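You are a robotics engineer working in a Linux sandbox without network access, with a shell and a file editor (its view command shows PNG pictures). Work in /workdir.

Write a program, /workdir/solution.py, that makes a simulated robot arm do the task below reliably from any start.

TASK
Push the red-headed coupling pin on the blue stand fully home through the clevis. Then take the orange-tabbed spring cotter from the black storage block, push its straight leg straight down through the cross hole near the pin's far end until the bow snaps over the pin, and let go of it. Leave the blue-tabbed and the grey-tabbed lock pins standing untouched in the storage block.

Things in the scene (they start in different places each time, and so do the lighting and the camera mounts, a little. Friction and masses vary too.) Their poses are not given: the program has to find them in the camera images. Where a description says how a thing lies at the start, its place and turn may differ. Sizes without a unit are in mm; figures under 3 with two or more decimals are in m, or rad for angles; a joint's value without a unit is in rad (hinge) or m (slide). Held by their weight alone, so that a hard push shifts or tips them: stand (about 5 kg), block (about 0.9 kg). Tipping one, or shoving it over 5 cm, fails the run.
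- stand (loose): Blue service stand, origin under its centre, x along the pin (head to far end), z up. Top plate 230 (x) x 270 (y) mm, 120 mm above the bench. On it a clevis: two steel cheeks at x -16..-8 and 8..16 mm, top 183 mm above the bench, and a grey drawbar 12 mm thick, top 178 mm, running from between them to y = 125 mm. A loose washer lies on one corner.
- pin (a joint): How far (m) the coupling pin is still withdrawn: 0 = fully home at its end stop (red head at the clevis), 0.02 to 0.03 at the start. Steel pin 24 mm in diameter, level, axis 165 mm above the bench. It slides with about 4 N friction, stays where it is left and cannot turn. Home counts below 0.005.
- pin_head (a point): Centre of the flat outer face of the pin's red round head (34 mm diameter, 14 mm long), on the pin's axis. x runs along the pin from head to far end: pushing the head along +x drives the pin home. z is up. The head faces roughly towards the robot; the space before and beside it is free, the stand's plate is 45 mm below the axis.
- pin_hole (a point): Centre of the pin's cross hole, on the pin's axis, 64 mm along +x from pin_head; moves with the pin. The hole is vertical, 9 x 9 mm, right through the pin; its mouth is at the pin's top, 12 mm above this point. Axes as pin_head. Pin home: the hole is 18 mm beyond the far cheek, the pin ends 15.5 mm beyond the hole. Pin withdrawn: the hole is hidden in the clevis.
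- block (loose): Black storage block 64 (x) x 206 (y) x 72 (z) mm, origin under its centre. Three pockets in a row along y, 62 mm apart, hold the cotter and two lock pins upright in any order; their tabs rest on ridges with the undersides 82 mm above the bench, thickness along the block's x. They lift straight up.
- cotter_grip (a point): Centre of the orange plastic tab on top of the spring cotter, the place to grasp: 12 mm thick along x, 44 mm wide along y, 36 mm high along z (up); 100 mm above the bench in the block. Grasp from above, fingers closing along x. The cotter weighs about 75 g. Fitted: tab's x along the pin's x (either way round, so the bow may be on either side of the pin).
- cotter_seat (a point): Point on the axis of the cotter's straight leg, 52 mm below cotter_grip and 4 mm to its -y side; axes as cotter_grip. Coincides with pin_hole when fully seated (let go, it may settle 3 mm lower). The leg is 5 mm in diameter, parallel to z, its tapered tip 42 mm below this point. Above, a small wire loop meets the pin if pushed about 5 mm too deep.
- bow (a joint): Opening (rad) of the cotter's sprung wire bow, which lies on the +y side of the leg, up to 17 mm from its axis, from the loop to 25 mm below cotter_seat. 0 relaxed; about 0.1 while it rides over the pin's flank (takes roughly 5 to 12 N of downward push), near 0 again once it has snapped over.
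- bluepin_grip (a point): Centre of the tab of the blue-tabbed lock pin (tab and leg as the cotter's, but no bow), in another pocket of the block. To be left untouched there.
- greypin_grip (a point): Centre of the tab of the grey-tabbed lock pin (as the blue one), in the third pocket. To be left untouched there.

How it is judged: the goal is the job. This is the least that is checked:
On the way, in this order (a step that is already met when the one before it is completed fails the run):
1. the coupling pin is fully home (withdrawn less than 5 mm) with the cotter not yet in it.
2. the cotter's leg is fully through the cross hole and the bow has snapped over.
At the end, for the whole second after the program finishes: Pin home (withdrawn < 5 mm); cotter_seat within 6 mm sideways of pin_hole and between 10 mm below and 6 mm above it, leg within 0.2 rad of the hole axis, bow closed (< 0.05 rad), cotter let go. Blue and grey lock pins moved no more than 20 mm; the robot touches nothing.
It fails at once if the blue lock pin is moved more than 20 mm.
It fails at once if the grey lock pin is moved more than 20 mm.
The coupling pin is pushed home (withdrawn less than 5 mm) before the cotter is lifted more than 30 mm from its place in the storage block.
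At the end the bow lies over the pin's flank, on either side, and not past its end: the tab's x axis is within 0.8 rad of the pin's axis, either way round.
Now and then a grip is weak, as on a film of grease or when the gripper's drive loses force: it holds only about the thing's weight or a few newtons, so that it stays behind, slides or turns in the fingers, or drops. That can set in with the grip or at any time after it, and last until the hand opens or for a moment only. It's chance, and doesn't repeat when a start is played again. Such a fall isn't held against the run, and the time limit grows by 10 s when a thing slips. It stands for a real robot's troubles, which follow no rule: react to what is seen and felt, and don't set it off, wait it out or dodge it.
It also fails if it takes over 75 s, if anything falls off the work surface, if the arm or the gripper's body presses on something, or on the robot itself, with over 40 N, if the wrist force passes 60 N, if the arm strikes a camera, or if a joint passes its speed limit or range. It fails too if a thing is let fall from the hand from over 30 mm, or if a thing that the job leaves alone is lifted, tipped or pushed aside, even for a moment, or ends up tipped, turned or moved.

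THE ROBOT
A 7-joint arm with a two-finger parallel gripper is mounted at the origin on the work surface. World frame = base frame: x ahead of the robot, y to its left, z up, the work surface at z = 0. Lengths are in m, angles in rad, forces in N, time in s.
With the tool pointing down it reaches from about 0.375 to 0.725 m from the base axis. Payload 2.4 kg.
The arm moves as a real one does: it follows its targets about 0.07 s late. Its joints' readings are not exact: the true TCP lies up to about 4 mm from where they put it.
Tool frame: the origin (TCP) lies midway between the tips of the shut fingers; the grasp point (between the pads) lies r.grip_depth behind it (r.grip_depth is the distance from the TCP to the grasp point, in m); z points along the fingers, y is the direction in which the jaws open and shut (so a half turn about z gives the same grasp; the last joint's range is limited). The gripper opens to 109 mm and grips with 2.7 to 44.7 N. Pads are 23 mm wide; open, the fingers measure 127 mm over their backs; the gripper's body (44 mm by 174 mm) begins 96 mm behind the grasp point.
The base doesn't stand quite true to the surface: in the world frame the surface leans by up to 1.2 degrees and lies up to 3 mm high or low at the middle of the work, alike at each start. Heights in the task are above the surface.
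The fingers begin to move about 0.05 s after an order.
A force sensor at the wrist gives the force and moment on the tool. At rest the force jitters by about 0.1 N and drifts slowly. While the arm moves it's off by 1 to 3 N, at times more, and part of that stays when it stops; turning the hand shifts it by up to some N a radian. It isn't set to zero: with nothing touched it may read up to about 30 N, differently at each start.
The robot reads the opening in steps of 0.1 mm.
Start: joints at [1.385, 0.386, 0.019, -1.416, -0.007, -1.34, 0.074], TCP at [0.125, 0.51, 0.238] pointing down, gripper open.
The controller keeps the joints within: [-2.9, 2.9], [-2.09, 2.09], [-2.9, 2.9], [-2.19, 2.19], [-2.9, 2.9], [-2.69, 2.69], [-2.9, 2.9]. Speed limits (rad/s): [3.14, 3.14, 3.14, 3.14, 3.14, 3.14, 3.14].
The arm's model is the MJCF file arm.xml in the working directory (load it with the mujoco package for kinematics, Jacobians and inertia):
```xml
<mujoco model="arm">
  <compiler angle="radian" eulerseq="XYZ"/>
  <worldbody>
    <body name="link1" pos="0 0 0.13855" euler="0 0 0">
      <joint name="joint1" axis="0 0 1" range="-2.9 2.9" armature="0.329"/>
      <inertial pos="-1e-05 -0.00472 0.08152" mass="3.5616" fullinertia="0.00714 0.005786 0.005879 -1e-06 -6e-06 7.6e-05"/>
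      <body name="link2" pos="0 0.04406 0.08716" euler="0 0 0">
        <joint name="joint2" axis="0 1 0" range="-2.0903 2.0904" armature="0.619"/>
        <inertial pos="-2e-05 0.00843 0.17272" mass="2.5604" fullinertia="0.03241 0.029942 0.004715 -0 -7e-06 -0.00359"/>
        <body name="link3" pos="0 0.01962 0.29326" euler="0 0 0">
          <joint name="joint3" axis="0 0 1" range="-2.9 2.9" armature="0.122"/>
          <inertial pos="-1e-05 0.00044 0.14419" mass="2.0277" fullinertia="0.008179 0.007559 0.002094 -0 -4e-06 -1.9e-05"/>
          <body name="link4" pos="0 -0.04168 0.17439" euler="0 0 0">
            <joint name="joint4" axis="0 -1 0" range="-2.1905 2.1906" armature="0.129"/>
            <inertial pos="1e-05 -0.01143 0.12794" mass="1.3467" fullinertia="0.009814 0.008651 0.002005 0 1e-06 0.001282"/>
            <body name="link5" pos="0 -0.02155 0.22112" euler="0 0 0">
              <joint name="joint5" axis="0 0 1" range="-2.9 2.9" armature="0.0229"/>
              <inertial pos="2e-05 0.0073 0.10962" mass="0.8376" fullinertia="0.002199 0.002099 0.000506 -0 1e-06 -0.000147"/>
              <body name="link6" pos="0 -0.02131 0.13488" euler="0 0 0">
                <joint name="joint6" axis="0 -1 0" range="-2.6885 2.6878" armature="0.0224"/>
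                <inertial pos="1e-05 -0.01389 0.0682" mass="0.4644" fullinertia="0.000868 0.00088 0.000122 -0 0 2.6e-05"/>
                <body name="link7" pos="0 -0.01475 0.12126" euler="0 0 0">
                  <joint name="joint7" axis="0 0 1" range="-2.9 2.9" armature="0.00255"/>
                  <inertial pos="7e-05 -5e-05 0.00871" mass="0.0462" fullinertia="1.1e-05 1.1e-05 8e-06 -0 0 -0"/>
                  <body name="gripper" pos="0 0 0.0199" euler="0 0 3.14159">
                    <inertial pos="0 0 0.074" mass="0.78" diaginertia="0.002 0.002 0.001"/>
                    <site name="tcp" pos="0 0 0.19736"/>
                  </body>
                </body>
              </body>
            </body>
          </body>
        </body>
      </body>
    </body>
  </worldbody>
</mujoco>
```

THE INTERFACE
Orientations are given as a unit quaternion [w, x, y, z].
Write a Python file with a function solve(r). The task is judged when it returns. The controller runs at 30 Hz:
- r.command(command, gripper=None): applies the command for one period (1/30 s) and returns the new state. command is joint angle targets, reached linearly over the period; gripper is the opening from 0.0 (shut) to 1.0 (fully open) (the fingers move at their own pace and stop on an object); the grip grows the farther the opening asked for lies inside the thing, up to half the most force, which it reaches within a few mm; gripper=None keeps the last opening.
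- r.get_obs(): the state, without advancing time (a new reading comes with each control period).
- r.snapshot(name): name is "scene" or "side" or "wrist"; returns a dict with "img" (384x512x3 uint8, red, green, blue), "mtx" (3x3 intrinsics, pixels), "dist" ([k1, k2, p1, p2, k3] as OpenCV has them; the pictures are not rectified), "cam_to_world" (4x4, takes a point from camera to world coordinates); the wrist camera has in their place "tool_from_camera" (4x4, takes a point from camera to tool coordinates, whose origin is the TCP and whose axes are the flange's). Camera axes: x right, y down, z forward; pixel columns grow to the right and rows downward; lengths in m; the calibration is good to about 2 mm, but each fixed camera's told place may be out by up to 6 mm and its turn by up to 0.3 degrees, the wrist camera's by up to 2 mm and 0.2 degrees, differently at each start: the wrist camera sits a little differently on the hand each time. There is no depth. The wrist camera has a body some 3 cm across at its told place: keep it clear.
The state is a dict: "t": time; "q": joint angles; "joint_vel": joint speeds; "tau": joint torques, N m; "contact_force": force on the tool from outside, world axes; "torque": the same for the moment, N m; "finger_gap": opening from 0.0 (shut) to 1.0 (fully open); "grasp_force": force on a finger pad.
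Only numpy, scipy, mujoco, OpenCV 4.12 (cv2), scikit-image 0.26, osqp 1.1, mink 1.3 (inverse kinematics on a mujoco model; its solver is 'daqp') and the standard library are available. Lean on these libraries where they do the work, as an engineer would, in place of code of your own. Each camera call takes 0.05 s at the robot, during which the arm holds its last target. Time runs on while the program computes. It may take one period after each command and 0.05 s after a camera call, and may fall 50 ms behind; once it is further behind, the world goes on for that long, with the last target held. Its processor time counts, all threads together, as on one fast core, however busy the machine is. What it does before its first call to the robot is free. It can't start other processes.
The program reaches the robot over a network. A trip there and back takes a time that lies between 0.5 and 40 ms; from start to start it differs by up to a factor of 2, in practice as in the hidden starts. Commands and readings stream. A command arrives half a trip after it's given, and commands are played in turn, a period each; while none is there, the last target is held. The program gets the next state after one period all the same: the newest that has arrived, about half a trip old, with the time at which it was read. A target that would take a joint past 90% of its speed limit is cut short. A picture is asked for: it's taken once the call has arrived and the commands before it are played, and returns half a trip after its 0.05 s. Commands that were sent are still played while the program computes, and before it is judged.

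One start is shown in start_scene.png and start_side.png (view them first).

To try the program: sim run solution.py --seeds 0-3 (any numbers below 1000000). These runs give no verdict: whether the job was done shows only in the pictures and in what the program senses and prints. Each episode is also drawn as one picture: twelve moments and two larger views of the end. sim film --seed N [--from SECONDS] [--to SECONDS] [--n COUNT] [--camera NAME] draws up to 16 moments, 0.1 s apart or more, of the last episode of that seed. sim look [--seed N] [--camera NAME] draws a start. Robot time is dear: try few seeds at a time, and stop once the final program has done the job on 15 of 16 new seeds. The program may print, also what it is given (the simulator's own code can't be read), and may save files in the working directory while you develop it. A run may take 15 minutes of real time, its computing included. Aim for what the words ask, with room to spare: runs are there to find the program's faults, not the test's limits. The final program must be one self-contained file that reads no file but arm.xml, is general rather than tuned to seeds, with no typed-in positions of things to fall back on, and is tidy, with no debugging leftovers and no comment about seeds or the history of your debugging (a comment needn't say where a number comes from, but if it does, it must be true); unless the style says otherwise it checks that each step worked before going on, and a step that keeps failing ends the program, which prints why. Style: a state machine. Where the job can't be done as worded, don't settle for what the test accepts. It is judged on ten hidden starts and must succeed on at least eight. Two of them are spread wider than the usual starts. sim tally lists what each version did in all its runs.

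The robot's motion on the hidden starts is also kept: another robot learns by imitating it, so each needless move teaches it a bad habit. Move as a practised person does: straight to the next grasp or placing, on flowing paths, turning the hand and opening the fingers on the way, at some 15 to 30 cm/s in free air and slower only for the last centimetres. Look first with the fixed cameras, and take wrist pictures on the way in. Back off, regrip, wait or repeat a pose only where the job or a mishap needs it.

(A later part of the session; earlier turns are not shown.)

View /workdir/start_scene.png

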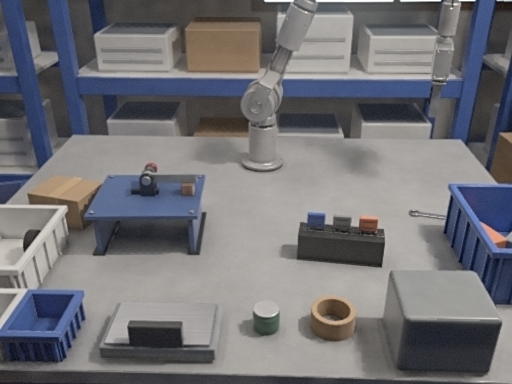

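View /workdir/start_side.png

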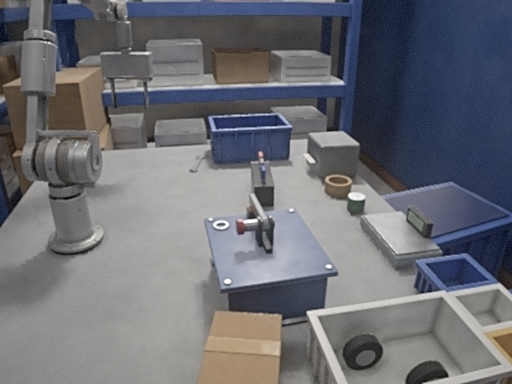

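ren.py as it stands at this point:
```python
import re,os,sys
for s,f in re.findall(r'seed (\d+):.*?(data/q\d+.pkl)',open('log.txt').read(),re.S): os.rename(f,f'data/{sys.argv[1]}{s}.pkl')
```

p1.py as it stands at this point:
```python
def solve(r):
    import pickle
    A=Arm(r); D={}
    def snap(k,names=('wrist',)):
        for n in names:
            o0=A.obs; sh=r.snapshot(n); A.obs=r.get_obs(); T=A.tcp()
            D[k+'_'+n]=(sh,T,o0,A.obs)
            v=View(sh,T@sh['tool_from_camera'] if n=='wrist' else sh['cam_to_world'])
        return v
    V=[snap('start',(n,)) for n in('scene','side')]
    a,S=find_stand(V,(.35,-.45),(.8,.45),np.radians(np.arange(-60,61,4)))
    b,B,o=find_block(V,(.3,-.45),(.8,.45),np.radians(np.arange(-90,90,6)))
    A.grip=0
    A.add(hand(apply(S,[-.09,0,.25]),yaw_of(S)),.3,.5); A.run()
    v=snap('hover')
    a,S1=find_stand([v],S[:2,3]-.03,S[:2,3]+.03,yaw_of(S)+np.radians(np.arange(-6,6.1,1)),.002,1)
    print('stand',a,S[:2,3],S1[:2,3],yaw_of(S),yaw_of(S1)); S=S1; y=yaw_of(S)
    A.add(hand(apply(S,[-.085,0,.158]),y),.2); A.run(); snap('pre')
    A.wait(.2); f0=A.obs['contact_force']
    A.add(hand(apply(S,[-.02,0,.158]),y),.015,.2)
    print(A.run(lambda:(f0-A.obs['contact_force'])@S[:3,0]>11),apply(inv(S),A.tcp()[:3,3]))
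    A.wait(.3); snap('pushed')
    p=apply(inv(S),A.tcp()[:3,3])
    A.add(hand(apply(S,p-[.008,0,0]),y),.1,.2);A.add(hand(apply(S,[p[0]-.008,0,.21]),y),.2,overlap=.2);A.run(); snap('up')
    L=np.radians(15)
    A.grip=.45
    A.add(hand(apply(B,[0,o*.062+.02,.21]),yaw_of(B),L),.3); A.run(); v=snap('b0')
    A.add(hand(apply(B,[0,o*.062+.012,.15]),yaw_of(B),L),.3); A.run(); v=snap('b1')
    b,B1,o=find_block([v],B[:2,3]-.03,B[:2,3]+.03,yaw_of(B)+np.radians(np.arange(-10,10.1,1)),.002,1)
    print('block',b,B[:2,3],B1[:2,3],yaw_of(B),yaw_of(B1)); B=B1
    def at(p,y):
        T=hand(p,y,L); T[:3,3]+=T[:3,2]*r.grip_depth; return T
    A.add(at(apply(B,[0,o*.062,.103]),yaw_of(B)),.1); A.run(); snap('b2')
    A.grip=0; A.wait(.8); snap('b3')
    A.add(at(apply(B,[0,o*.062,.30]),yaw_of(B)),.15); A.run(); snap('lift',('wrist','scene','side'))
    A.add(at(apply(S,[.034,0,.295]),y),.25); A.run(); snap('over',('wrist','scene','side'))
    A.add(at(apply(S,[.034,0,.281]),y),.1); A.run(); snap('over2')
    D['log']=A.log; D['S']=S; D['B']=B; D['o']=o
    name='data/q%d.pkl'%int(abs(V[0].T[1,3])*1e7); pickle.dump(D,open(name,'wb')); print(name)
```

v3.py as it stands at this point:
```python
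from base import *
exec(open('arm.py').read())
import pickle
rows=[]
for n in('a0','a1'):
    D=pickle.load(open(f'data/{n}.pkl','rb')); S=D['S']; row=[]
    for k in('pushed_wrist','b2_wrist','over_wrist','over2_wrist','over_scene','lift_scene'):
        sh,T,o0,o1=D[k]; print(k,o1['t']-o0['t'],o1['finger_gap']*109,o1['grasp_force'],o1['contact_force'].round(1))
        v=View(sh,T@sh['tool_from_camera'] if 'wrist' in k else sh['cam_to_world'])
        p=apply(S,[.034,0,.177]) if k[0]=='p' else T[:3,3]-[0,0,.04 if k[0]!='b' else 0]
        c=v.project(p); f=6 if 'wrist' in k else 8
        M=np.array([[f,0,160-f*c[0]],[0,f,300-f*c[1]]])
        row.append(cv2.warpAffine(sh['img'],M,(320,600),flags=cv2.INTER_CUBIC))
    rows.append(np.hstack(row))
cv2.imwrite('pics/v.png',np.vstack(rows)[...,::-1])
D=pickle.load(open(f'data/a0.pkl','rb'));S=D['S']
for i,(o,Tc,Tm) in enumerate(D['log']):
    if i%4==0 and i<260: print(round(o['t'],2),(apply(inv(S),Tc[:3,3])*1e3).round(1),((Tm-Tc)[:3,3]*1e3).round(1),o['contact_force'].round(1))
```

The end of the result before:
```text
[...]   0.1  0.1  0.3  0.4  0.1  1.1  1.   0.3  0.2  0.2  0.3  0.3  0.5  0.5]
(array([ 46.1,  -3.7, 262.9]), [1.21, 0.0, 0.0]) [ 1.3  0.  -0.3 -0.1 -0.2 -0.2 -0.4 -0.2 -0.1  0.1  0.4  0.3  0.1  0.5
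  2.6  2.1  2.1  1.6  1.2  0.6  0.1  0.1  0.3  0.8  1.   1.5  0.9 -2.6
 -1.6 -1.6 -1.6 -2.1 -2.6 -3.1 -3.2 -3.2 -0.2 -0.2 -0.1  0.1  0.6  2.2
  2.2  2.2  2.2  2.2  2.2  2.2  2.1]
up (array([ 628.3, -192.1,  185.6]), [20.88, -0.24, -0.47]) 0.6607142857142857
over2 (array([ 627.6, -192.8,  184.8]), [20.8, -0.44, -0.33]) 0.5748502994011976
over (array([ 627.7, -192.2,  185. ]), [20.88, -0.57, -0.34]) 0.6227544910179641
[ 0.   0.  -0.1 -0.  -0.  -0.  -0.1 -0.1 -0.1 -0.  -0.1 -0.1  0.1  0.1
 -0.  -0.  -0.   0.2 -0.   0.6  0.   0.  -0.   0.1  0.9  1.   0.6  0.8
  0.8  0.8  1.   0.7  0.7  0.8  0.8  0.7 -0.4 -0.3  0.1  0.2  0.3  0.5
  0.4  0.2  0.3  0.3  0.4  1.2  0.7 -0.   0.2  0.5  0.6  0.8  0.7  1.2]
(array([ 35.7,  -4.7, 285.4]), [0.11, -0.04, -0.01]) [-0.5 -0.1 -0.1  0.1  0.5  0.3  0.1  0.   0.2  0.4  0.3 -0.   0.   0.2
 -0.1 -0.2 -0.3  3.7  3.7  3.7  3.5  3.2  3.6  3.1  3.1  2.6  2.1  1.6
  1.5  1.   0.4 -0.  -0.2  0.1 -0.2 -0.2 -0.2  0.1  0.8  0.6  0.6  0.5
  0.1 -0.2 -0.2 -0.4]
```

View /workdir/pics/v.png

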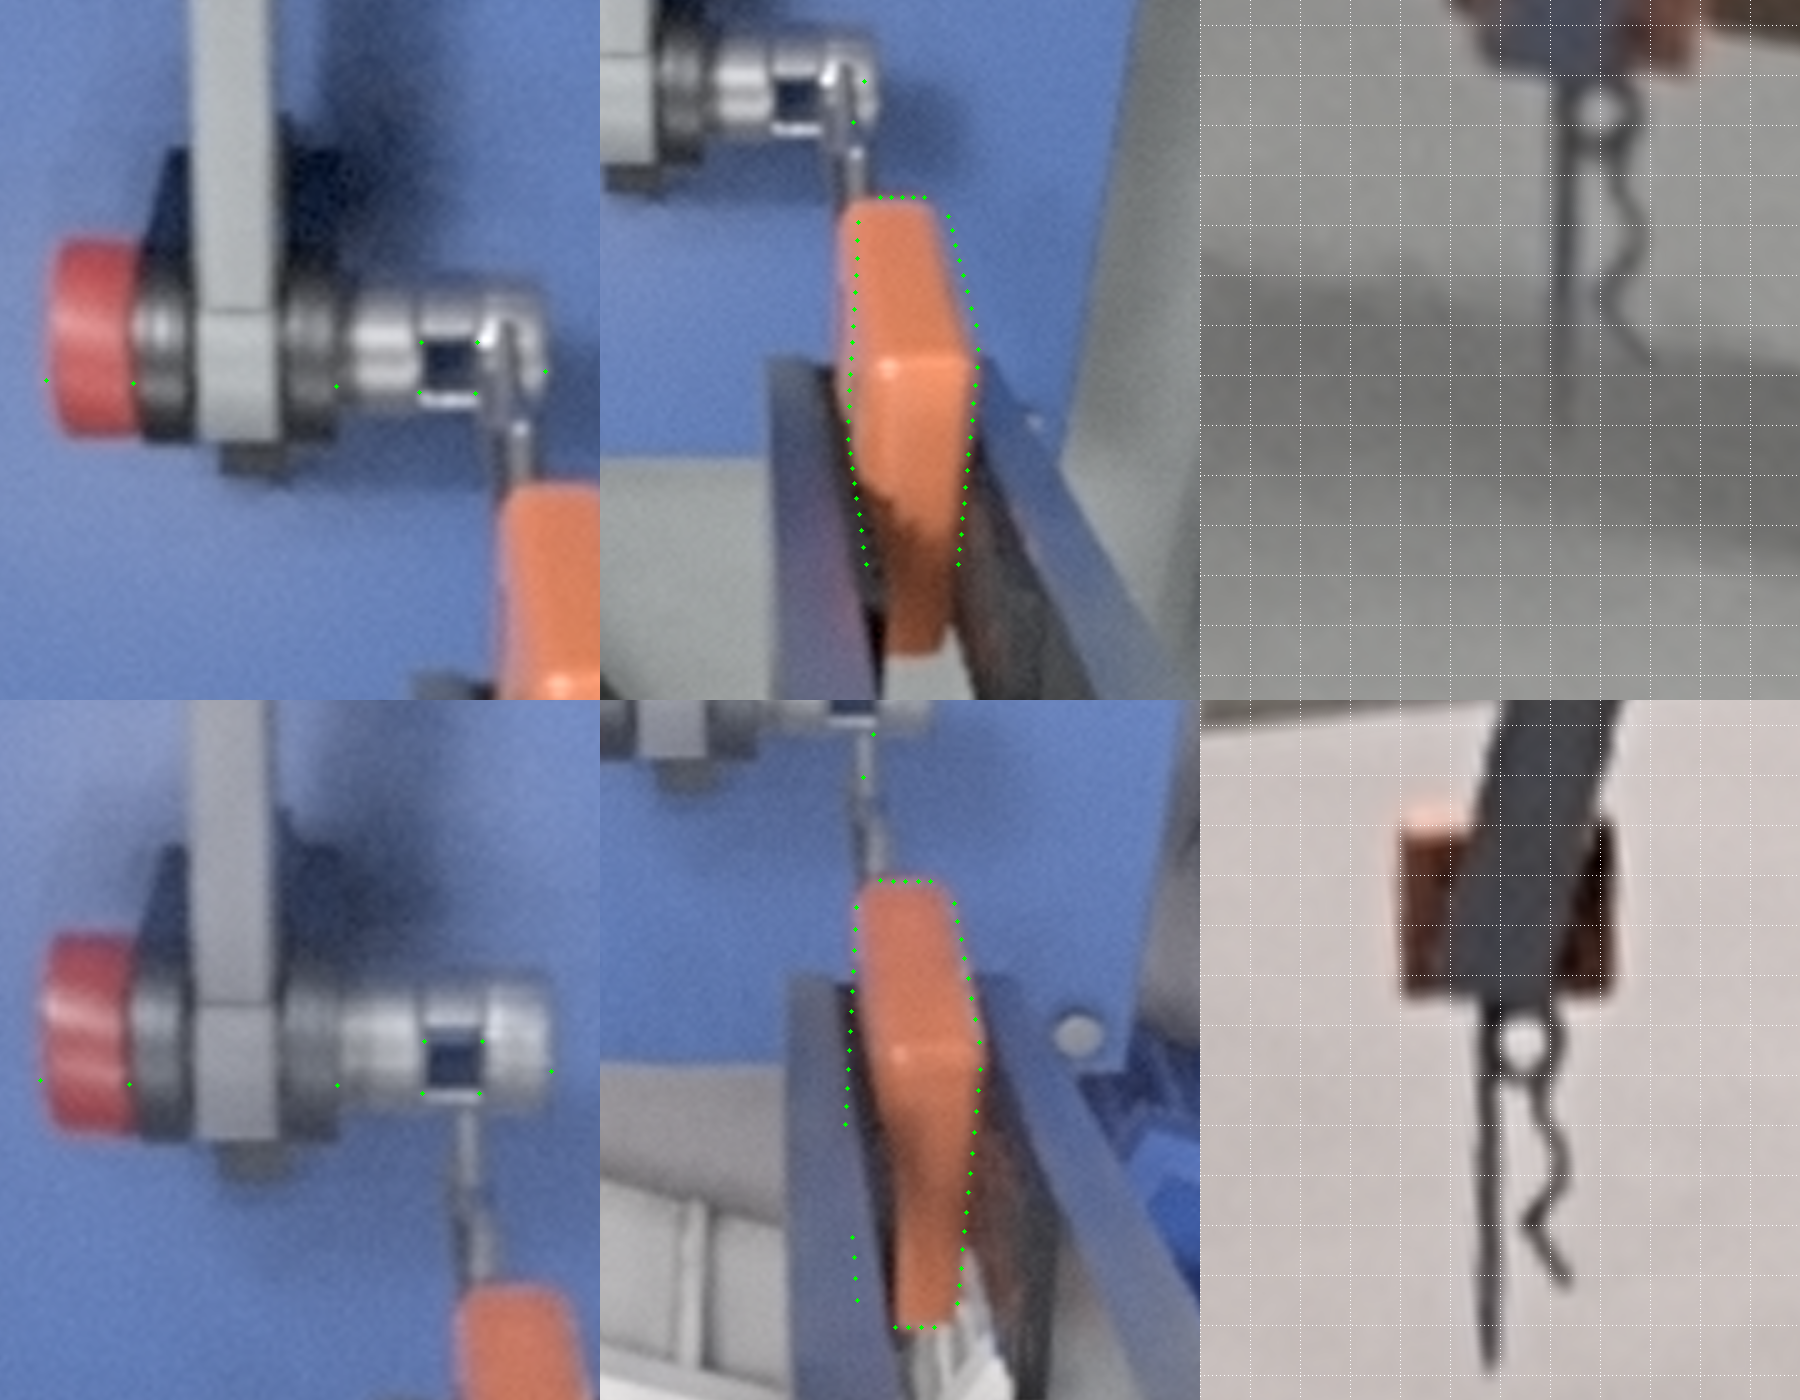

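```bash
cd /workdir; cat > solution.py <<'E'
"""Push the coupling pin home, then lock it with the spring cotter.

The fixed cameras find the stand and the storage block, and wrist pictures on the way
in refine them.  Over the hole, the scene and wrist cameras together measure how the
cotter sits in the fingers.  Every contact move is guarded by the wrist force.
Poses are 4x4 matrices; the cotter's frame is that of cotter_grip.
"""
from collections import Counter

import cv2
import mink
import mujoco
import numpy as np
from numpy.linalg import inv, norm
from scipy.ndimage import gaussian_filter1d, map_coordinates
from scipy.optimize import least_squares, minimize
from scipy.spatial.transform import Rotation

cv2.setNumThreads(1)

DT = 1 / 30
FULL_GAP = 0.109
FREE_SPEED = 0.30
LEAN = np.radians(15)       # of the hand on the tab, so the wrist camera sees past it
SEARCH_AREA = np.array([[0.30, -0.45], [0.80, 0.45]])

# In the stand's frame, with the pin home.
PLATE_TOP = 0.120
HEAD_FACE = -0.030
HOLE = np.array([0.034, 0.0, 0.165])
PIN_RADIUS = 0.012
MAX_WITHDRAWN = 0.030
FINGER_BACK = 0.012         # from the TCP to where the shut fingers meet the pin's head

# In the block's frame.
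POCKET_PITCH = 0.062
TAB_HEIGHT = 0.100

# In the cotter's frame.  The wire's course (y, z) was read off scene pictures.
TAB_SIZE = np.array([0.012, 0.044, 0.036])
SEAT = np.array([0.0, -0.004, -0.052])
TIP = np.array([0.0, -0.004, -0.094])
LEG = np.array([[-4, -34], [-4, -90]]) / 1000
BOW = np.array([[9.5, -23], [9.3, -29], [6.5, -35], [7, -41], [11, -49], [10.6, -54],
                [4.6, -62.5], [12.3, -75]]) / 1000


class Failure(Exception):
    """The job cannot go on."""


# ---------------------------------------------------------------- geometry

def pose(position=(0, 0, 0), yaw=0.0, pitch=0.0, roll=0.0):
    T = np.eye(4)
    T[:3, :3] = Rotation.from_euler("ZYX", [yaw, pitch, roll]).as_matrix()
    T[:3, 3] = position
    return T


def apply(T, points):
    return np.asarray(points) @ T[:3, :3].T + T[:3, 3]


def nudge(T, twist):
    """T shifted by twist[:3] and turned by twist[3:], both in its own axes."""
    step = np.eye(4)
    step[:3, :3] = Rotation.from_rotvec(twist[3:]).as_matrix()
    step[:3, 3] = twist[:3]
    return T @ step


def yaw_of(T):
    return np.arctan2(T[1, 0], T[0, 0])


def ramp(x, zero, one):
    return np.clip((x - zero) / (one - zero), 0, 1)


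def lattice(half_x, half_y, nx, ny):
    return np.array([(x, y) for x in np.linspace(-half_x, half_x, nx)
                     for y in np.linspace(-half_y, half_y, ny)])


def turn2d(points, angle):
    c, s = np.cos(angle), np.sin(angle)
    return np.asarray(points) @ np.array([[c, s], [-s, c]])


DOWN = pose(yaw=np.pi / 2, roll=np.pi)      # fingers down, jaws along x, camera towards +y
HALF_TURN = pose(yaw=np.pi)


# ---------------------------------------------------------------- vision

class View:
    """A picture, its camera's pose, and the tool's pose when it was taken."""

    def __init__(self, shot, tool):
        self.img = shot["img"].astype(np.float32)
        self.K = np.asarray(shot["mtx"], float)
        self.dist = np.asarray(shot["dist"], float)
        self.tool = tool
        self.place(tool @ shot["tool_from_camera"] if "tool_from_camera" in shot
                   else np.asarray(shot["cam_to_world"]))

    def place(self, camera):
        self.camera, self.from_world = camera, inv(camera)

    def project(self, points):
        c = apply(self.from_world, points)
        n = c[..., :2] / np.maximum(c[..., 2:], 1e-3)
        r2 = np.minimum((n * n).sum(-1, keepdims=True), 2.5)
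        return n * (1 + r2 * (self.dist[0] + r2 * self.dist[1])) * np.diag(self.K)[:2] + self.K[:2, 2]

    def contains(self, pixels, margin):
        size = np.array(self.img.shape[1::-1])
        return ((pixels > margin) & (pixels < size - 1 - margin)).all(-1)


def sample(img, pixels):
    return cv2.remap(img, pixels.astype(np.float32), None, cv2.INTER_LINEAR,
                     borderMode=cv2.BORDER_REPLICATE)


def colours(img):
    """How well, from 0 to 1, each pixel matches each of the colours looked for."""
    r, g, b = cv2.split(cv2.GaussianBlur(img, (0, 0), 0.7))
    warmth = (r - np.maximum(g, b)) / (r + 10)
    hue = (g - b) / np.maximum(r - b, 1)
    return {"blue": ramp((b - np.maximum(r, g)) / (b + 10), 0.04, 0.2),
            "red": ramp(warmth, 0.15, 0.35) * ramp(hue, 0.2, 0.08),
            "orange": ramp(warmth, 0.2, 0.35) * ramp(hue, 0.05, 0.15) * ramp(hue, 0.5, 0.38),
            "dark": ramp(np.maximum(r, np.maximum(g, b)), 100, 65)}


def dilate(layer, size):
    return cv2.dilate(layer, np.ones((size, size)))


class Plan:
    """A picture redrawn on the xy plane of a frame, to slide templates over an area of it."""

    def __init__(self, view, frame, area, cell, margin):
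        self.origin, self.cell, self.pad = np.asarray(area[0]), cell, int(margin / cell) + 1
        self.shape = tuple(np.round((area[1] - self.origin) / cell).astype(int) + 1)
        i, j = np.mgrid[-self.pad:self.shape[0] + self.pad, -self.pad:self.shape[1] + self.pad]
        self.pixels = view.project(apply(frame, np.dstack(
            [self.origin[0] + i * cell, self.origin[1] + j * cell, 0 * i])))
        seen = view.contains(self.pixels, 1).astype(np.float32)
        self.img = sample(view.img, self.pixels)
        self.colour = {name: layer * seen for name, layer in colours(self.img).items()}
        smooth = cv2.GaussianBlur(np.log(self.img + 20), (0, 0), 0.8)
        gx, gy = (cv2.Sobel(smooth, -1, k, 1 - k, scale=1 / 8) for k in (0, 1))
        self.tensor = [(a * b).sum(-1) * seen for a, b in ((gx, gx), (gx, gy), (gy, gy))]

    def mean(self, layer, points, angle):
        """For each place in the area, the layer's mean under the turned template points."""
        total = np.zeros(self.shape, np.float32)
        for i, j in np.round(turn2d(points, angle) / self.cell).astype(int) + self.pad:
            total += layer[i:i + self.shape[0], j:j + self.shape[1]]
        return total / len(points)

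    def outline(self, half_x, half_y, angle):
        """For each place, the share of a rectangle's outline that lies on matching edges."""
        c, s = np.float32(np.cos(angle)), np.float32(np.sin(angle))
        xx, xy, yy = self.tensor
        along_x = np.abs(c * c * xx + 2 * c * s * xy + s * s * yy)
        a, b = np.sqrt(along_x), np.sqrt(np.abs(xx + yy - along_x))
        ex, ey = (cv2.blur(dilate(ramp(e, 0, 0.06), 2), (2, 2), anchor=(0, 0))
                  for e in (a - 2 * b, b - 2 * a))
        return (half_y * self.mean(ex, lattice(half_x, 0.92 * half_y, 2, 10), angle)
                + half_x * self.mean(ey, lattice(0.92 * half_x, half_y, 10, 2), angle)
                ) / (half_x + half_y)

    def peak(self, score):
        index = np.unravel_index(score.argmax(), score.shape)
        return float(score[index]), self.origin + np.array(index) * self.cell


def fuse(scores):
    """Mean of several cameras' score maps, allowing them to disagree by a cell."""
    return sum(score + dilate(score, 3) for score in scores) / (2 * len(scores))


def find_stand(views, area, yaws, cell):
    """Best match for the blue plate with the red head over it: (score, pose)."""
    plates = [Plan(v, pose((0, 0, PLATE_TOP)), area, cell, 0.18) for v in views]
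    heads = [Plan(v, pose((0, 0, 0.17)), area, cell, 0.05) for v in views]
    matches = []
    for yaw in yaws:
        score, xy = plates[0].peak(fuse([
            plate.outline(0.115, 0.135, yaw)
            + 0.5 * plate.mean(plate.colour["blue"], lattice(0.10, 0.12, 4, 4), yaw)
            + 0.25 * head.mean(dilate(head.colour["red"], 3), [(-0.048, 0)], yaw)
            for plate, head in zip(plates, heads)]))
        matches.append((score, pose((*xy, 0), yaw)))
    return max(matches, key=lambda match: match[0])


def find_block(views, area, yaws, cell):
    """Best match for the block and its tabs: (score, pose, the cotter's pocket -1, 0 or 1)."""
    tops = [Plan(v, pose((0, 0, 0.072)), area, cell, 0.11) for v in views]
    tabs = [Plan(v, pose((0, 0, TAB_HEIGHT)), area, cell, 0.08) for v in views]
    pockets = {k: lattice(0, 0.014, 1, 3) + (0, k * POCKET_PITCH) for k in (-1, 0, 1)}
    matches = []
    for yaw in yaws:
        bodies = [0.7 * top.outline(0.032, 0.103, yaw)
                  + 0.5 * top.mean(top.colour["dark"], lattice(0.024, 0.09, 2, 5), yaw)
                  for top in tops]
        for pocket, points in pockets.items():
            scores = []
            for body, tab in zip(bodies, tabs):
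                a, b = (tab.mean(tab.colour["blue"], pockets[k], yaw) for k in pockets if k != pocket)
                scores.append(body + 0.7 * tab.mean(tab.colour["orange"], points, yaw)
                              + 0.4 * np.abs(a - b))
            score, xy = tops[0].peak(fuse(scores))
            matches.append((score, pose((*xy, 0), yaw), pocket))
    return max(matches, key=lambda match: match[0])


def around(T, distance, degrees):
    """A search area and a range of yaws about the pose T."""
    return (T[:2, 3] + [[-distance], [distance]],
            yaw_of(T) + np.radians(np.arange(-degrees, degrees + 1, 2)))


class Box:
    """A rounded box whose silhouette can be found in a picture.

    tint is the colour direction in which it stands out; None accepts any change of colour.
    """

    def __init__(self, centre, size, radius, tint, samples):
        signs = np.array([(i, j, k) for i in (-1, 1) for j in (-1, 1) for k in (-1, 1)])
        self.corners = np.array(centre) + signs * (np.array(size) / 2 - radius)
        self.radius, self.tint, self.samples = radius, tint, samples

    def rim(self, view, T):
        """Points along the silhouette of the box's sharp core, and their directions."""
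        c = apply(view.from_world @ T, self.corners)
        flat = (c[:, :2] / c[:, 2:]).astype(np.float32)
        hull = cv2.convexHull(flat, returnPoints=False).ravel()
        lengths = norm(flat[hull] - flat[np.roll(hull, -1)], axis=1)
        points, directions = [], []
        for a, b, length in zip(hull, np.roll(hull, -1), lengths):
            if length * view.K[0, 0] > 4:
                count = max(round(self.samples * length / lengths.sum()), 5)
                side = self.corners[b] - self.corners[a]
                points += [self.corners[a] + side * (k + 0.5) / count for k in range(count)]
                directions += [side] * count
        return np.reshape(points, (-1, 3)), np.reshape(directions, (-1, 3))

    def edges(self, view, T, reach, hidden):
        """Rim points, their normals in the picture, where they are seen, and whether they are."""
        points, directions = self.rim(view, T)
        pixels = view.project(apply(T, points))
        tangent = view.project(apply(T, points + 0.01 * directions)) - pixels
        tangent /= norm(tangent, axis=1, keepdims=True)
        normal = tangent[:, ::-1] * [1, -1]
        rounding = self.radius * view.K[0, 0] / apply(view.from_world @ T, points)[:, 2:]
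        offsets = np.arange(-reach - 2, reach + 2.1, 0.5)
        lines = (pixels + normal * rounding)[:, None] + normal[:, None] * offsets[:, None]
        profile = sum(sample(view.img, lines + k * tangent[:, None]) for k in (-1, 0, 1)) / 3
        slope = 2 * gaussian_filter1d(profile, 1.6, axis=1, order=1)
        strength = (norm(slope - 0.7 * slope.mean(-1, keepdims=True), axis=-1)
                    if self.tint is None else -slope @ np.array(self.tint))
        best = (strength * np.exp(-0.25 * (offsets / reach) ** 2))[:, 3:-3].argmax(1) + 3
        a, b, c = (strength[np.arange(len(best)), best + k] for k in (-1, 0, 1))
        shift = offsets[best] + 0.5 * np.clip(0.5 * (a - c) / np.minimum(a - 2 * b + c, -1e-6), -1, 1)
        shown = view.contains(pixels, 4) & ~hidden(view, apply(T, points))
        return tuple(x[shown] for x in (points, normal, pixels + normal * shift[:, None], b > 2.5))


NOT_BLUE = (0.5, 0, -0.5)
PLATE = Box((0, 0, 0.116), (0.230, 0.270, 0.008), 0.001, None, 100)
STAND = [PLATE,
         Box((0.033, 0, 0.165), (0.050, 0.024, 0.024), 0.012, NOT_BLUE, 16),    # pin's far end
         Box((0, 0.055, 0.165), (0.012, 0.070, 0.026), 0.001, NOT_BLUE, 30)]    # drawbar
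TAB = Box((0, 0, 0), TAB_SIZE, 0.002, (0.7, -0.35, -0.35), 50)


def block_under(pocket):
    """The block, placed relative to the tab in the given pocket."""
    return Box((0, -pocket * POCKET_PITCH, 0.036 - TAB_HEIGHT), (0.064, 0.206, 0.072),
               0.001, (-0.33, -0.33, -0.33), 70)


def nothing_hidden(view, points):
    return np.zeros(len(points), bool)


def behind_finger(view, points):
    """Which points of a gripped thing the nearer finger hides from the wrist camera."""
    local, eye = apply(inv(view.tool), points), apply(inv(view.tool), view.camera[:3, 3])
    rays = local + np.linspace(0, 0.4, 20)[:, None, None] * (eye - local)
    crosses = ((np.abs(rays[..., 0]) < 0.015) & (rays[..., 2] < 0.003)).any(0)
    return crosses & ((local[:, 1] - local[:, 1].mean()) * eye[1] > 0)


def fit(view, guess, boxes, spread, reaches, hidden=nothing_hidden):
    """Refine a pose on silhouette edges: (pose, share of the rim that agrees).

    spread is the guess's uncertainty: six standard deviations, or columns of twists.
    """
    spread = np.diag(spread) if np.ndim(spread) == 1 else spread
    x = np.zeros(spread.shape[1])
    for reach in reaches:
        found = [box.edges(view, nudge(guess, spread @ x), reach, hidden) for box in boxes]
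        points, normals, seen, clear = (np.concatenate(part) for part in zip(*found))

        def misfit(x):
            return ((view.project(apply(nudge(guess, spread @ x), points)) - seen) * normals).sum(1)

        def residuals(x):
            e, scale = misfit(x)[clear], reach / 5
            return np.r_[2 * scale * np.sign(e) * np.sqrt(np.log1p((e / scale) ** 2)), x]

        x = least_squares(residuals, x, method="lm", xtol=1e-3, ftol=1e-3).x
    return nudge(guess, spread @ x), (clear & (np.abs(misfit(x)) < 1.2)).sum() / max(len(clear), 1)


def align_to_stand(view, stand):
    """Correct a fixed camera's pose so that it sees the plate where the wrist camera does."""
    across = stand[:3, :3].T @ view.camera[:3, :3]
    spread = np.zeros((6, 3))
    spread[:3, :2], spread[3:, 2] = 0.01 * across[:, :2], 0.003 * across[:, 2]
    seen, _ = fit(view, stand, [PLATE], spread, (9, 4, 2))
    view.place(stand @ inv(seen) @ view.camera)


def along(polyline, step):
    """Evenly spaced points on a polyline, with the direction of the line at each."""
    return [(a + (b - a) * (k + 0.5) / count, np.arctan2(*(b - a)[::-1]))
            for a, b in zip(polyline, polyline[1:])
            for count in [max(round(norm(b - a) / step), 1)] for k in range(count)]


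class WireSearch:
    """Finds the cotter, face on in the scene picture, within the plane of a guessed pose."""

    CELL = 0.001
    PLANE = np.array([[0, 0, 1, 0], [1, 0, 0, 0], [0, 1, 0, 0], [0, 0, 0, 1.0]])
    WIRE = along(LEG, 0.004) + along(BOW, 0.004)
    FACE = lattice(0.018, 0.013, 4, 3)

    def __init__(self, view, background, guess, distance):
        self.guess = guess
        self.plan = Plan(view, guess @ self.PLANE, np.array([[-1, -1], [1, 1]]) * distance,
                         self.CELL, 0.096)
        change = cv2.GaussianBlur((self.plan.img - sample(background, self.plan.pixels)).mean(-1),
                                  (0, 0), 1.6)
        xx, xy, yy = (cv2.Sobel(change, -1, k, 2 - k, scale=1 / 4) for k in (0, 1, 2))
        self.ridges = []
        for angle in np.arange(12) * np.pi / 12:
            c, s = np.float32(np.cos(angle)), np.float32(np.sin(angle))
            bend = np.abs(s * s * xx - 2 * c * s * xy + c * c * yy)
            self.ridges.append(bend / (bend + 1.5))

    def wire(self, side, angle):
        for point, direction in self.WIRE:
            yield point * (side, 1), self.ridges[round((side * direction + angle) * 12 / np.pi) % 12]

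    def coarse(self, side, angle):
        plan = self.plan
        wire = sum(plan.mean(ridge, [point], angle) for point, ridge in self.wire(side, angle))
        score, place = plan.peak(wire / len(self.WIRE)
                                 + 0.3 * plan.mean(plan.colour["orange"], self.FACE, angle))
        return score, *place, angle

    def refine(self, side, y, z, angle):
        plan, (points, ridges) = self.plan, zip(*self.wire(side, angle))
        stack, layer = np.array(ridges), np.arange(len(points))

        def cost(x):
            cells = (turn2d(points, x[2] / 60) - plan.origin) / self.CELL + x[:2] + plan.pad
            return -map_coordinates(stack, [layer, *cells.T], order=1).mean()

        start = np.array([y / self.CELL, z / self.CELL, angle * 60])
        best = minimize(cost, start, method="Nelder-Mead", options={
            "initial_simplex": start + np.vstack([np.zeros(3), np.eye(3)]),
            "xatol": 0.05, "fatol": 1e-3})
        found = self.guess @ pose((0, *best.x[:2] * self.CELL), roll=best.x[2] / 60)
        return -best.fun, found if side > 0 else found @ HALF_TURN

    def find(self, degrees):
        """(score, pose) of the best match, with the bow on either side."""
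        angles = np.radians(np.arange(-degrees, degrees + 1, 2))
        return max((self.refine(side, *max(self.coarse(side, angle) for angle in angles)[1:])
                    for side in (1, -1)), key=lambda match: match[0])


# ---------------------------------------------------------------- motion

def to_coords(T):
    """Tool pose as radius, bearing, height and three angles: long moves arc round the base."""
    x, y, z = T[:3, 3]
    angles = Rotation.from_matrix((T @ inv(DOWN))[:3, :3]).as_euler("ZYX")
    return np.r_[np.hypot(x, y), np.arctan2(y, x), z, angles]


def from_coords(c):
    return pose((c[0] * np.cos(c[1]), c[0] * np.sin(c[1]), c[2]), *c[3:]) @ DOWN


class Stroke:
    """A displacement made at an even speed, eased in and out."""

    def __init__(self, change, start, duration, ease):
        self.change, self.start, self.duration, self.ease = change, start, duration, ease
        self.end = start + duration + ease

    def at(self, time):
        def travelled(t):
            u = min(max(t / self.ease, 0), 1)
            return self.ease * (u ** 3 - u ** 4 / 2) + max(t - self.ease, 0)
        t = time - self.start
        return self.change * (travelled(t) - travelled(t - self.duration)) / self.duration


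class Arm:
    """Plays overlapping strokes, which add up to one flowing path."""

    TURN_SPEED = 1.0

    def __init__(self, robot):
        self.robot = robot
        model = mujoco.MjModel.from_xml_path("arm.xml")
        self.wanted, self.measured = mink.Configuration(model), mink.Configuration(model)
        self.reach = mink.FrameTask("tcp", "site", position_cost=1.0, orientation_cost=0.5)
        self.elbow = mink.PostureTask(model, cost=[0, 0, 0.03, 0, 0, 0, 0], gain=0.05)
        self.elbow.set_target(np.zeros(7))
        self.limits = [mink.ConfigurationLimit(model, min_distance_from_limits=0.03)]
        self.state = robot.get_obs()
        self.wanted.update(self.state["q"])
        self.origin, self.strokes, self.clock = to_coords(self.tool()), [], 0.0
        self.opening = FULL_GAP

    def tool(self, q=None):
        self.measured.update(self.state["q"] if q is None else q)
        return self.measured.get_transform_frame_to_world("tcp", "site").as_matrix()

    def target(self):
        return from_coords(self.origin + sum(s.at(self.clock) for s in self.strokes))

    @property
    def gap(self):
        return self.state["finger_gap"] * FULL_GAP

    @property
    def force(self):
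        return np.array(self.state["contact_force"])

    def picture(self, name):
        before = self.state["q"]
        shot = self.robot.snapshot(name)
        self.state = self.robot.get_obs()
        return View(shot, self.tool((before + self.state["q"]) / 2))

    def go(self, T, speed, ease=0.35, overlap=0.0):
        """Queue a stroke to T that begins `overlap` seconds before the last one ends."""
        here = self.origin + sum(s.change for s in self.strokes)
        change = to_coords(T) - here
        length = norm(change[:3] * [1, here[0] + change[0] / 2, 1])
        duration = max(length / speed, norm(change[3:]) / self.TURN_SPEED, ease)
        start = max([self.clock] + [s.end - overlap for s in self.strokes])
        self.strokes.append(Stroke(change, start, duration, ease))

    def step(self):
        self.clock += DT
        self.reach.set_target(mink.SE3.from_matrix(self.target()))
        for _ in range(2):
            velocity = mink.solve_ik(self.wanted, [self.reach, self.elbow], DT, "daqp",
                                     damping=1e-6, limits=self.limits)
            self.wanted.integrate_inplace(velocity, DT)
        self.state = self.robot.command(self.wanted.q, self.opening / FULL_GAP)

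    def play(self, until=lambda: False):
        """Play the queued strokes; True if `until` cut them short."""
        stopped = False
        while not stopped and any(self.clock < s.end for s in self.strokes):
            self.step()
            stopped = until()
        self.origin, self.strokes = to_coords(self.target()), []
        return stopped

    def hold(self, seconds, until=lambda: False):
        """Keep still for that long at most; True if `until` came about."""
        for _ in range(round(seconds / DT)):
            self.step()
            if until():
                return True
        return False


def shifted(T, offset):
    return pose(offset) @ T


# ---------------------------------------------------------------- the job

class Job:
    """The state machine: each state does one step, checks it, and returns the next state."""

    MAX_VISITS = 5

    def __init__(self, robot):
        self.arm = Arm(robot)
        self.grasp_pose = pose((0, 0, 0.003), roll=-LEAN) @ DOWN @ pose((0, 0, robot.grip_depth))
        self.visits = Counter()
        self.trouble = "none"
        self.background = self.stand = self.block = self.pocket = None
        self.cotter = None      # in the world
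        self.held = None        # in the tool's frame

    def run(self):
        state = self.survey
        while state:
            self.visits[state] += 1
            if self.visits[state] > self.MAX_VISITS:
                raise Failure(f"{state.__name__} keeps failing: {self.trouble}")
            state = state()

    def retry(self, state, trouble):
        self.trouble = trouble
        print(f"{self.arm.state['t']:.1f} s: {trouble}; next {state.__name__}")
        return state

    def pusher(self, x, z=HOLE[2] - 0.007):
        return self.stand @ pose((x, 0, z)) @ DOWN

    def dropped(self):
        return self.arm.gap < 0.007

    def survey(self):
        views = [self.arm.picture("scene"), self.arm.picture("side")]
        self.background = views[0].img
        stand_score, self.stand = find_stand(views, SEARCH_AREA, np.radians(range(-64, 65, 4)), 0.005)
        block_score, self.block, self.pocket = find_block(
            views, SEARCH_AREA, np.radians(range(-90, 90, 6)), 0.005)
        if min(stand_score, block_score) < 0.7:
            return self.retry(self.survey, "the stand or the block is not in view")
        return self.reach_pin

    def reach_pin(self):
        self.arm.opening = 0.0
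        self.arm.go(self.pusher(-0.088, 0.23), FREE_SPEED, ease=0.5)
        self.arm.play()
        view = self.arm.picture("wrist")
        _, guess = find_stand([view], *around(self.stand, 0.03, 6), 0.003)
        self.stand, share = fit(view, guess, [PLATE], [0.01, 0.01, 0.008, 0.01, 0.01, 0.05], (9, 4, 2.5))
        if share < 0.4:
            return self.retry(self.reach_pin, "the plate's outline does not match")
        return self.push_pin

    def push_pin(self):
        arm, home = self.arm, HEAD_FACE - FINGER_BACK
        axis, rest = self.stand[:3, 0], arm.force
        arm.go(self.pusher(home - MAX_WITHDRAWN - 0.009), 0.2)
        arm.go(self.pusher(home - 0.003), 0.045, ease=0.2, overlap=0.25)
        arm.go(self.pusher(home + 0.014), 0.015, ease=0.2, overlap=0.2)

        def short_of_home():
            return home - apply(inv(self.stand), arm.tool()[:3, 3])[0]

        def stopped():
            push = rest - arm.force
            return push @ axis > (11 if short_of_home() < 0.003 else 18) or norm(push) > 30

        blocked = arm.play(stopped)
        miss = short_of_home()
        arm.go(shifted(arm.target(), -0.012 * axis), 0.1, ease=0.2)
        if not blocked or miss > 0.005:
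            arm.go(self.pusher(-0.088, 0.23), 0.2, overlap=0.2)
            return self.retry(self.reach_pin, "the pin did not come to its end stop")
        arm.go(self.pusher(home - 0.012, 0.215), 0.2, ease=0.3, overlap=0.25)
        return self.reach_cotter

    def reach_cotter(self):
        arm = self.arm
        tab = self.block @ pose((0, self.pocket * POCKET_PITCH, TAB_HEIGHT))
        arm.go(shifted(tab @ self.grasp_pose, (0, 0, 0.12)), FREE_SPEED, ease=0.45, overlap=0.3)
        arm.play(self.open_when_clear)
        view = arm.picture("wrist")
        _, self.block, pocket = find_block([view], *around(self.block, 0.03, 10), 0.002)
        tab = self.block @ pose((0, pocket * POCKET_PITCH, TAB_HEIGHT))
        tab, share = fit(view, tab, [block_under(pocket), TAB],
                         [0.01, 0.01, 0.008, 0.006, 0.006, 0.05], (8, 4, 2.5))
        self.cotter, tab_share = fit(view, tab, [TAB], [0.001, 0.002, 0.0005, 0.002, 0.002, 0.02], (3, 2))
        if min(share, tab_share) < 0.4:
            return self.retry(self.reach_cotter, "the cotter is not seen in the block")
        self.pocket = pocket
        return self.grasp

    def open_when_clear(self):
        if self.arm.tool()[2, 3] > self.stand[2, 3] + 0.2:
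            self.arm.opening = 0.04
        return False

    def grasp(self):
        arm, grip = self.arm, self.cotter @ self.grasp_pose
        rest = arm.force
        arm.go(shifted(grip, (0, 0, 0.03)), 0.22)
        arm.go(grip, 0.1, ease=0.3, overlap=0.35)
        if arm.play(lambda: norm(arm.force - rest) > 15):
            return self.retry(self.reach_cotter, "the fingers struck something")
        arm.opening = 0.0
        firm = arm.hold(1.0, lambda: arm.state["grasp_force"] > 18)
        if not firm or abs(arm.gap - TAB_SIZE[0]) > 0.003:
            arm.opening = 0.04
            arm.hold(0.3)
            return self.retry(self.reach_cotter, "no firm grip on the tab")
        self.held = inv(arm.tool()) @ self.cotter
        return self.carry

    def inserting(self, tip_height):
        """Tool pose that holds the cotter upright with its tip that far above the hole's mouth."""
        facing = 0.0 if self.held[0, 1] > 0 else np.pi
        tip = self.stand @ pose(HOLE + (0, 0, PIN_RADIUS + tip_height), facing)
        return tip @ pose(-TIP) @ inv(self.held)

    def carry(self):
        arm, over_hole = self.arm, self.inserting(0.032)
        rise = over_hole[2, 3] - arm.target()[2, 3]
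        arm.go(shifted(arm.target(), rise * self.cotter[:3, 2]), 0.2, ease=0.4)
        arm.go(over_hole, FREE_SPEED, ease=0.55, overlap=0.55)
        if arm.play(self.dropped):
            arm.opening = 0.04
            return self.retry(self.reach_cotter, "the cotter slipped out of the fingers")
        return self.aim

    def aim(self):
        arm = self.arm
        scene, wrist = arm.picture("scene"), arm.picture("wrist")
        self.stand, stand_share = fit(wrist, self.stand, STAND,
                                      [0.005, 0.005, 0.003, 0.005, 0.005, 0.02], (8, 4, 2.5))
        align_to_stand(scene, self.stand)
        score, seen = WireSearch(scene, self.background, scene.tool @ self.held, 0.03).find(30)
        ray = apply(inv(seen), scene.camera[:3, 3])
        spread = np.diag([0, 0.0005, 0.0005, 0.002, 0.001, 0.005])
        spread[:3, 0] = 0.002 * ray / norm(ray)
        found, tab_share = fit(wrist, wrist.tool @ inv(scene.tool) @ seen, [TAB], spread,
                               (6, 3, 2), behind_finger)
        if score < 0.3 or min(stand_share, tab_share) < 0.35:
            return self.retry(self.aim, "the cotter or the stand is not seen clearly")
        self.held = inv(wrist.tool) @ found
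        return self.insert

    def insert(self):
        arm, rest, up = self.arm, self.arm.force, self.stand[:3, 2]
        seated = TIP[2] - SEAT[2] - PIN_RADIUS
        arm.go(self.inserting(0.006), 0.1, ease=0.25)
        arm.go(self.inserting(-0.006), 0.025, ease=0.2, overlap=0.2)
        arm.go(self.inserting(seated - 0.001), 0.05, ease=0.2, overlap=0.2)

        def depth():
            return (self.inserting(0) - arm.tool())[:3, 3] @ up

        def blocked():
            return (arm.force - rest) @ up > (5 if depth() < 0.012 else 25)

        if arm.play(blocked):
            arm.go(self.inserting(0.02), 0.1)
            arm.play()
            return self.retry(self.aim, "the leg missed the hole")
        return self.check_seat

    def check_seat(self):
        wrist = self.arm.picture("wrist")
        found, share = fit(wrist, wrist.tool @ self.held, [TAB],
                           [0.0005, 0.003, 0.003, 0.01, 0.001, 0.005], (6, 3, 2), behind_finger)
        miss = apply(inv(self.stand) @ found, SEAT) - HOLE
        if share < 0.35 or abs(miss[2]) > 0.004:
            raise Failure("not seated")
        return self.release

    def release(self):
        arm = self.arm
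        arm.opening = 0.04
        if not arm.hold(1.0, lambda: arm.gap > 0.022):
            return self.retry(self.release, "the fingers did not open")
        arm.go(shifted(arm.target(), 0.06 * self.stand[:3, 2]), 0.2)
        arm.play()
        return None


def solve(r):
    try:
        Job(r).run()
        print("Done: the pin is home and the cotter is seated.")
    except Failure as failure:
        print(f"Gave up: {failure}")
E
cat > rec.py <<'E'

import pickle,time,traceback
_solve=solve
LOG=[];OUT=[]
class Rec:
    def __init__(s,r): s.r=r; s.grip_depth=r.grip_depth
    def command(s,q,g=None): o=s.r.command(q,g); LOG.append(('c',o,np.array(q),g)); return o
    def get_obs(s): o=s.r.get_obs(); LOG.append(('o',o)); return o
    def snapshot(s,n): x=s.r.snapshot(n); LOG.append(('s',x,n)); return x
def _wrap(n):
    f=getattr(Job,n)
    def g(self,*a):
        LOG.append(('state',n,self.arm.state['t'],{k:np.copy(v) for k,v in vars(self).items() if k in('stand','held','cotter','block')})); return f(self,*a)
    g.__name__=n; setattr(Job,n,g)
for _n in 'survey reach_pin push_pin reach_cotter grasp carry aim insert check_seat release regrip confirm search pick_up shift'.split():
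    if hasattr(Job,_n): _wrap(_n)
def solve(r):
    R=Rec(r)
    try: _solve(R)
    except Exception: print(traceback.format_exc())
    print(' '.join('%s@%.1f'%(e[1],e[2]) for e in LOG if e[0]=='state'))
    for n in('wrist','scene'): LOG.append(('end',r.snapshot(n),n))
    name='data/q%d.pkl'%int(abs([e for e in LOG if e[0]=='s'][0][1]['cam_to_world'][1,3])*1e8); pickle.dump(LOG,open(name,'wb')); print(name)
E
cat > go.sh <<'E'
cat solution.py rec.py $3 > dev.py; sim run dev.py --seeds $1 > log.txt; grep -v -e 'data/q' -e drawn -e printed: log.txt | sed 's/peaks.*limit)://'; python ren.py $2
E
cat > t1.py <<'E'
from solution import *
import pickle,time
np.set_printoptions(precision=1,suppress=True)
def pp(T): return T[:3,3]*1e3,np.degrees(Rotation.from_matrix(T[:3,:3]).as_euler('ZYX')).round(2).tolist()
for n in('a0','a1'):
    D=pickle.load(open(f'data/{n}.pkl','rb')); S=D['S']
    V=lambda k:View(*D[k][:2])
    t=time.process_time()
    w,sc=V('over_wrist'),V('over_scene')
    S,q=fit(w,S,[PLATE],[.01,.01,.008,.01,.01,.05],(9,4)); S,q=fit(w,S,STAND,[.005,.005,.003,.005,.005,.02],(8,4,2.5))
    c=sc.camera.copy(); align_to_stand(sc,S); print(q,pp(sc.camera@inv(c)@S)[0]-pp(S)[0])
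    held=inv(pose((0,0,.003),roll=-LEAN)@DOWN@pose((0,0,.0115)))
    W=WireSearch(sc,V('start_scene').img,sc.tool@held,.03); s,seen=W.find(30)
    print(s,pp(inv(S)@seen),[W.coarse(k,0)[0] for k in(1,-1)],time.process_time()-t)
    f,q=fit(w,seen,[TAB],[.002,.005,.005,.002,.001,.005],(6,3,2),behind_finger); print(q,pp(inv(S)@f))
E
python t1.py
```

```text
0.7515527950310559 [ 5.4 -1.  -9.2]
0.7852290868759155 (array([ 39. ,  12.2, 286.2]), [0.4, 0.19, 0.7]) [0.8074560761451721, 0.6416230201721191] 0.09636042700000003
1.0 (array([ 39.4,  11.5, 290.4]), [0.43, 0.19, 0.71])
0.7313432835820896 [-1.4  0.6  2.5]
0.7700012922286987 (array([ 37.2,  -3.1, 281.1]), [0.11, 0.77, 0.39]) [0.8362312912940979, 0.7059962749481201] 0.07757154999999982
1.0 (array([ 35.5,  -4.8, 285.3]), [-0.02, 0.77, 0.39])
```

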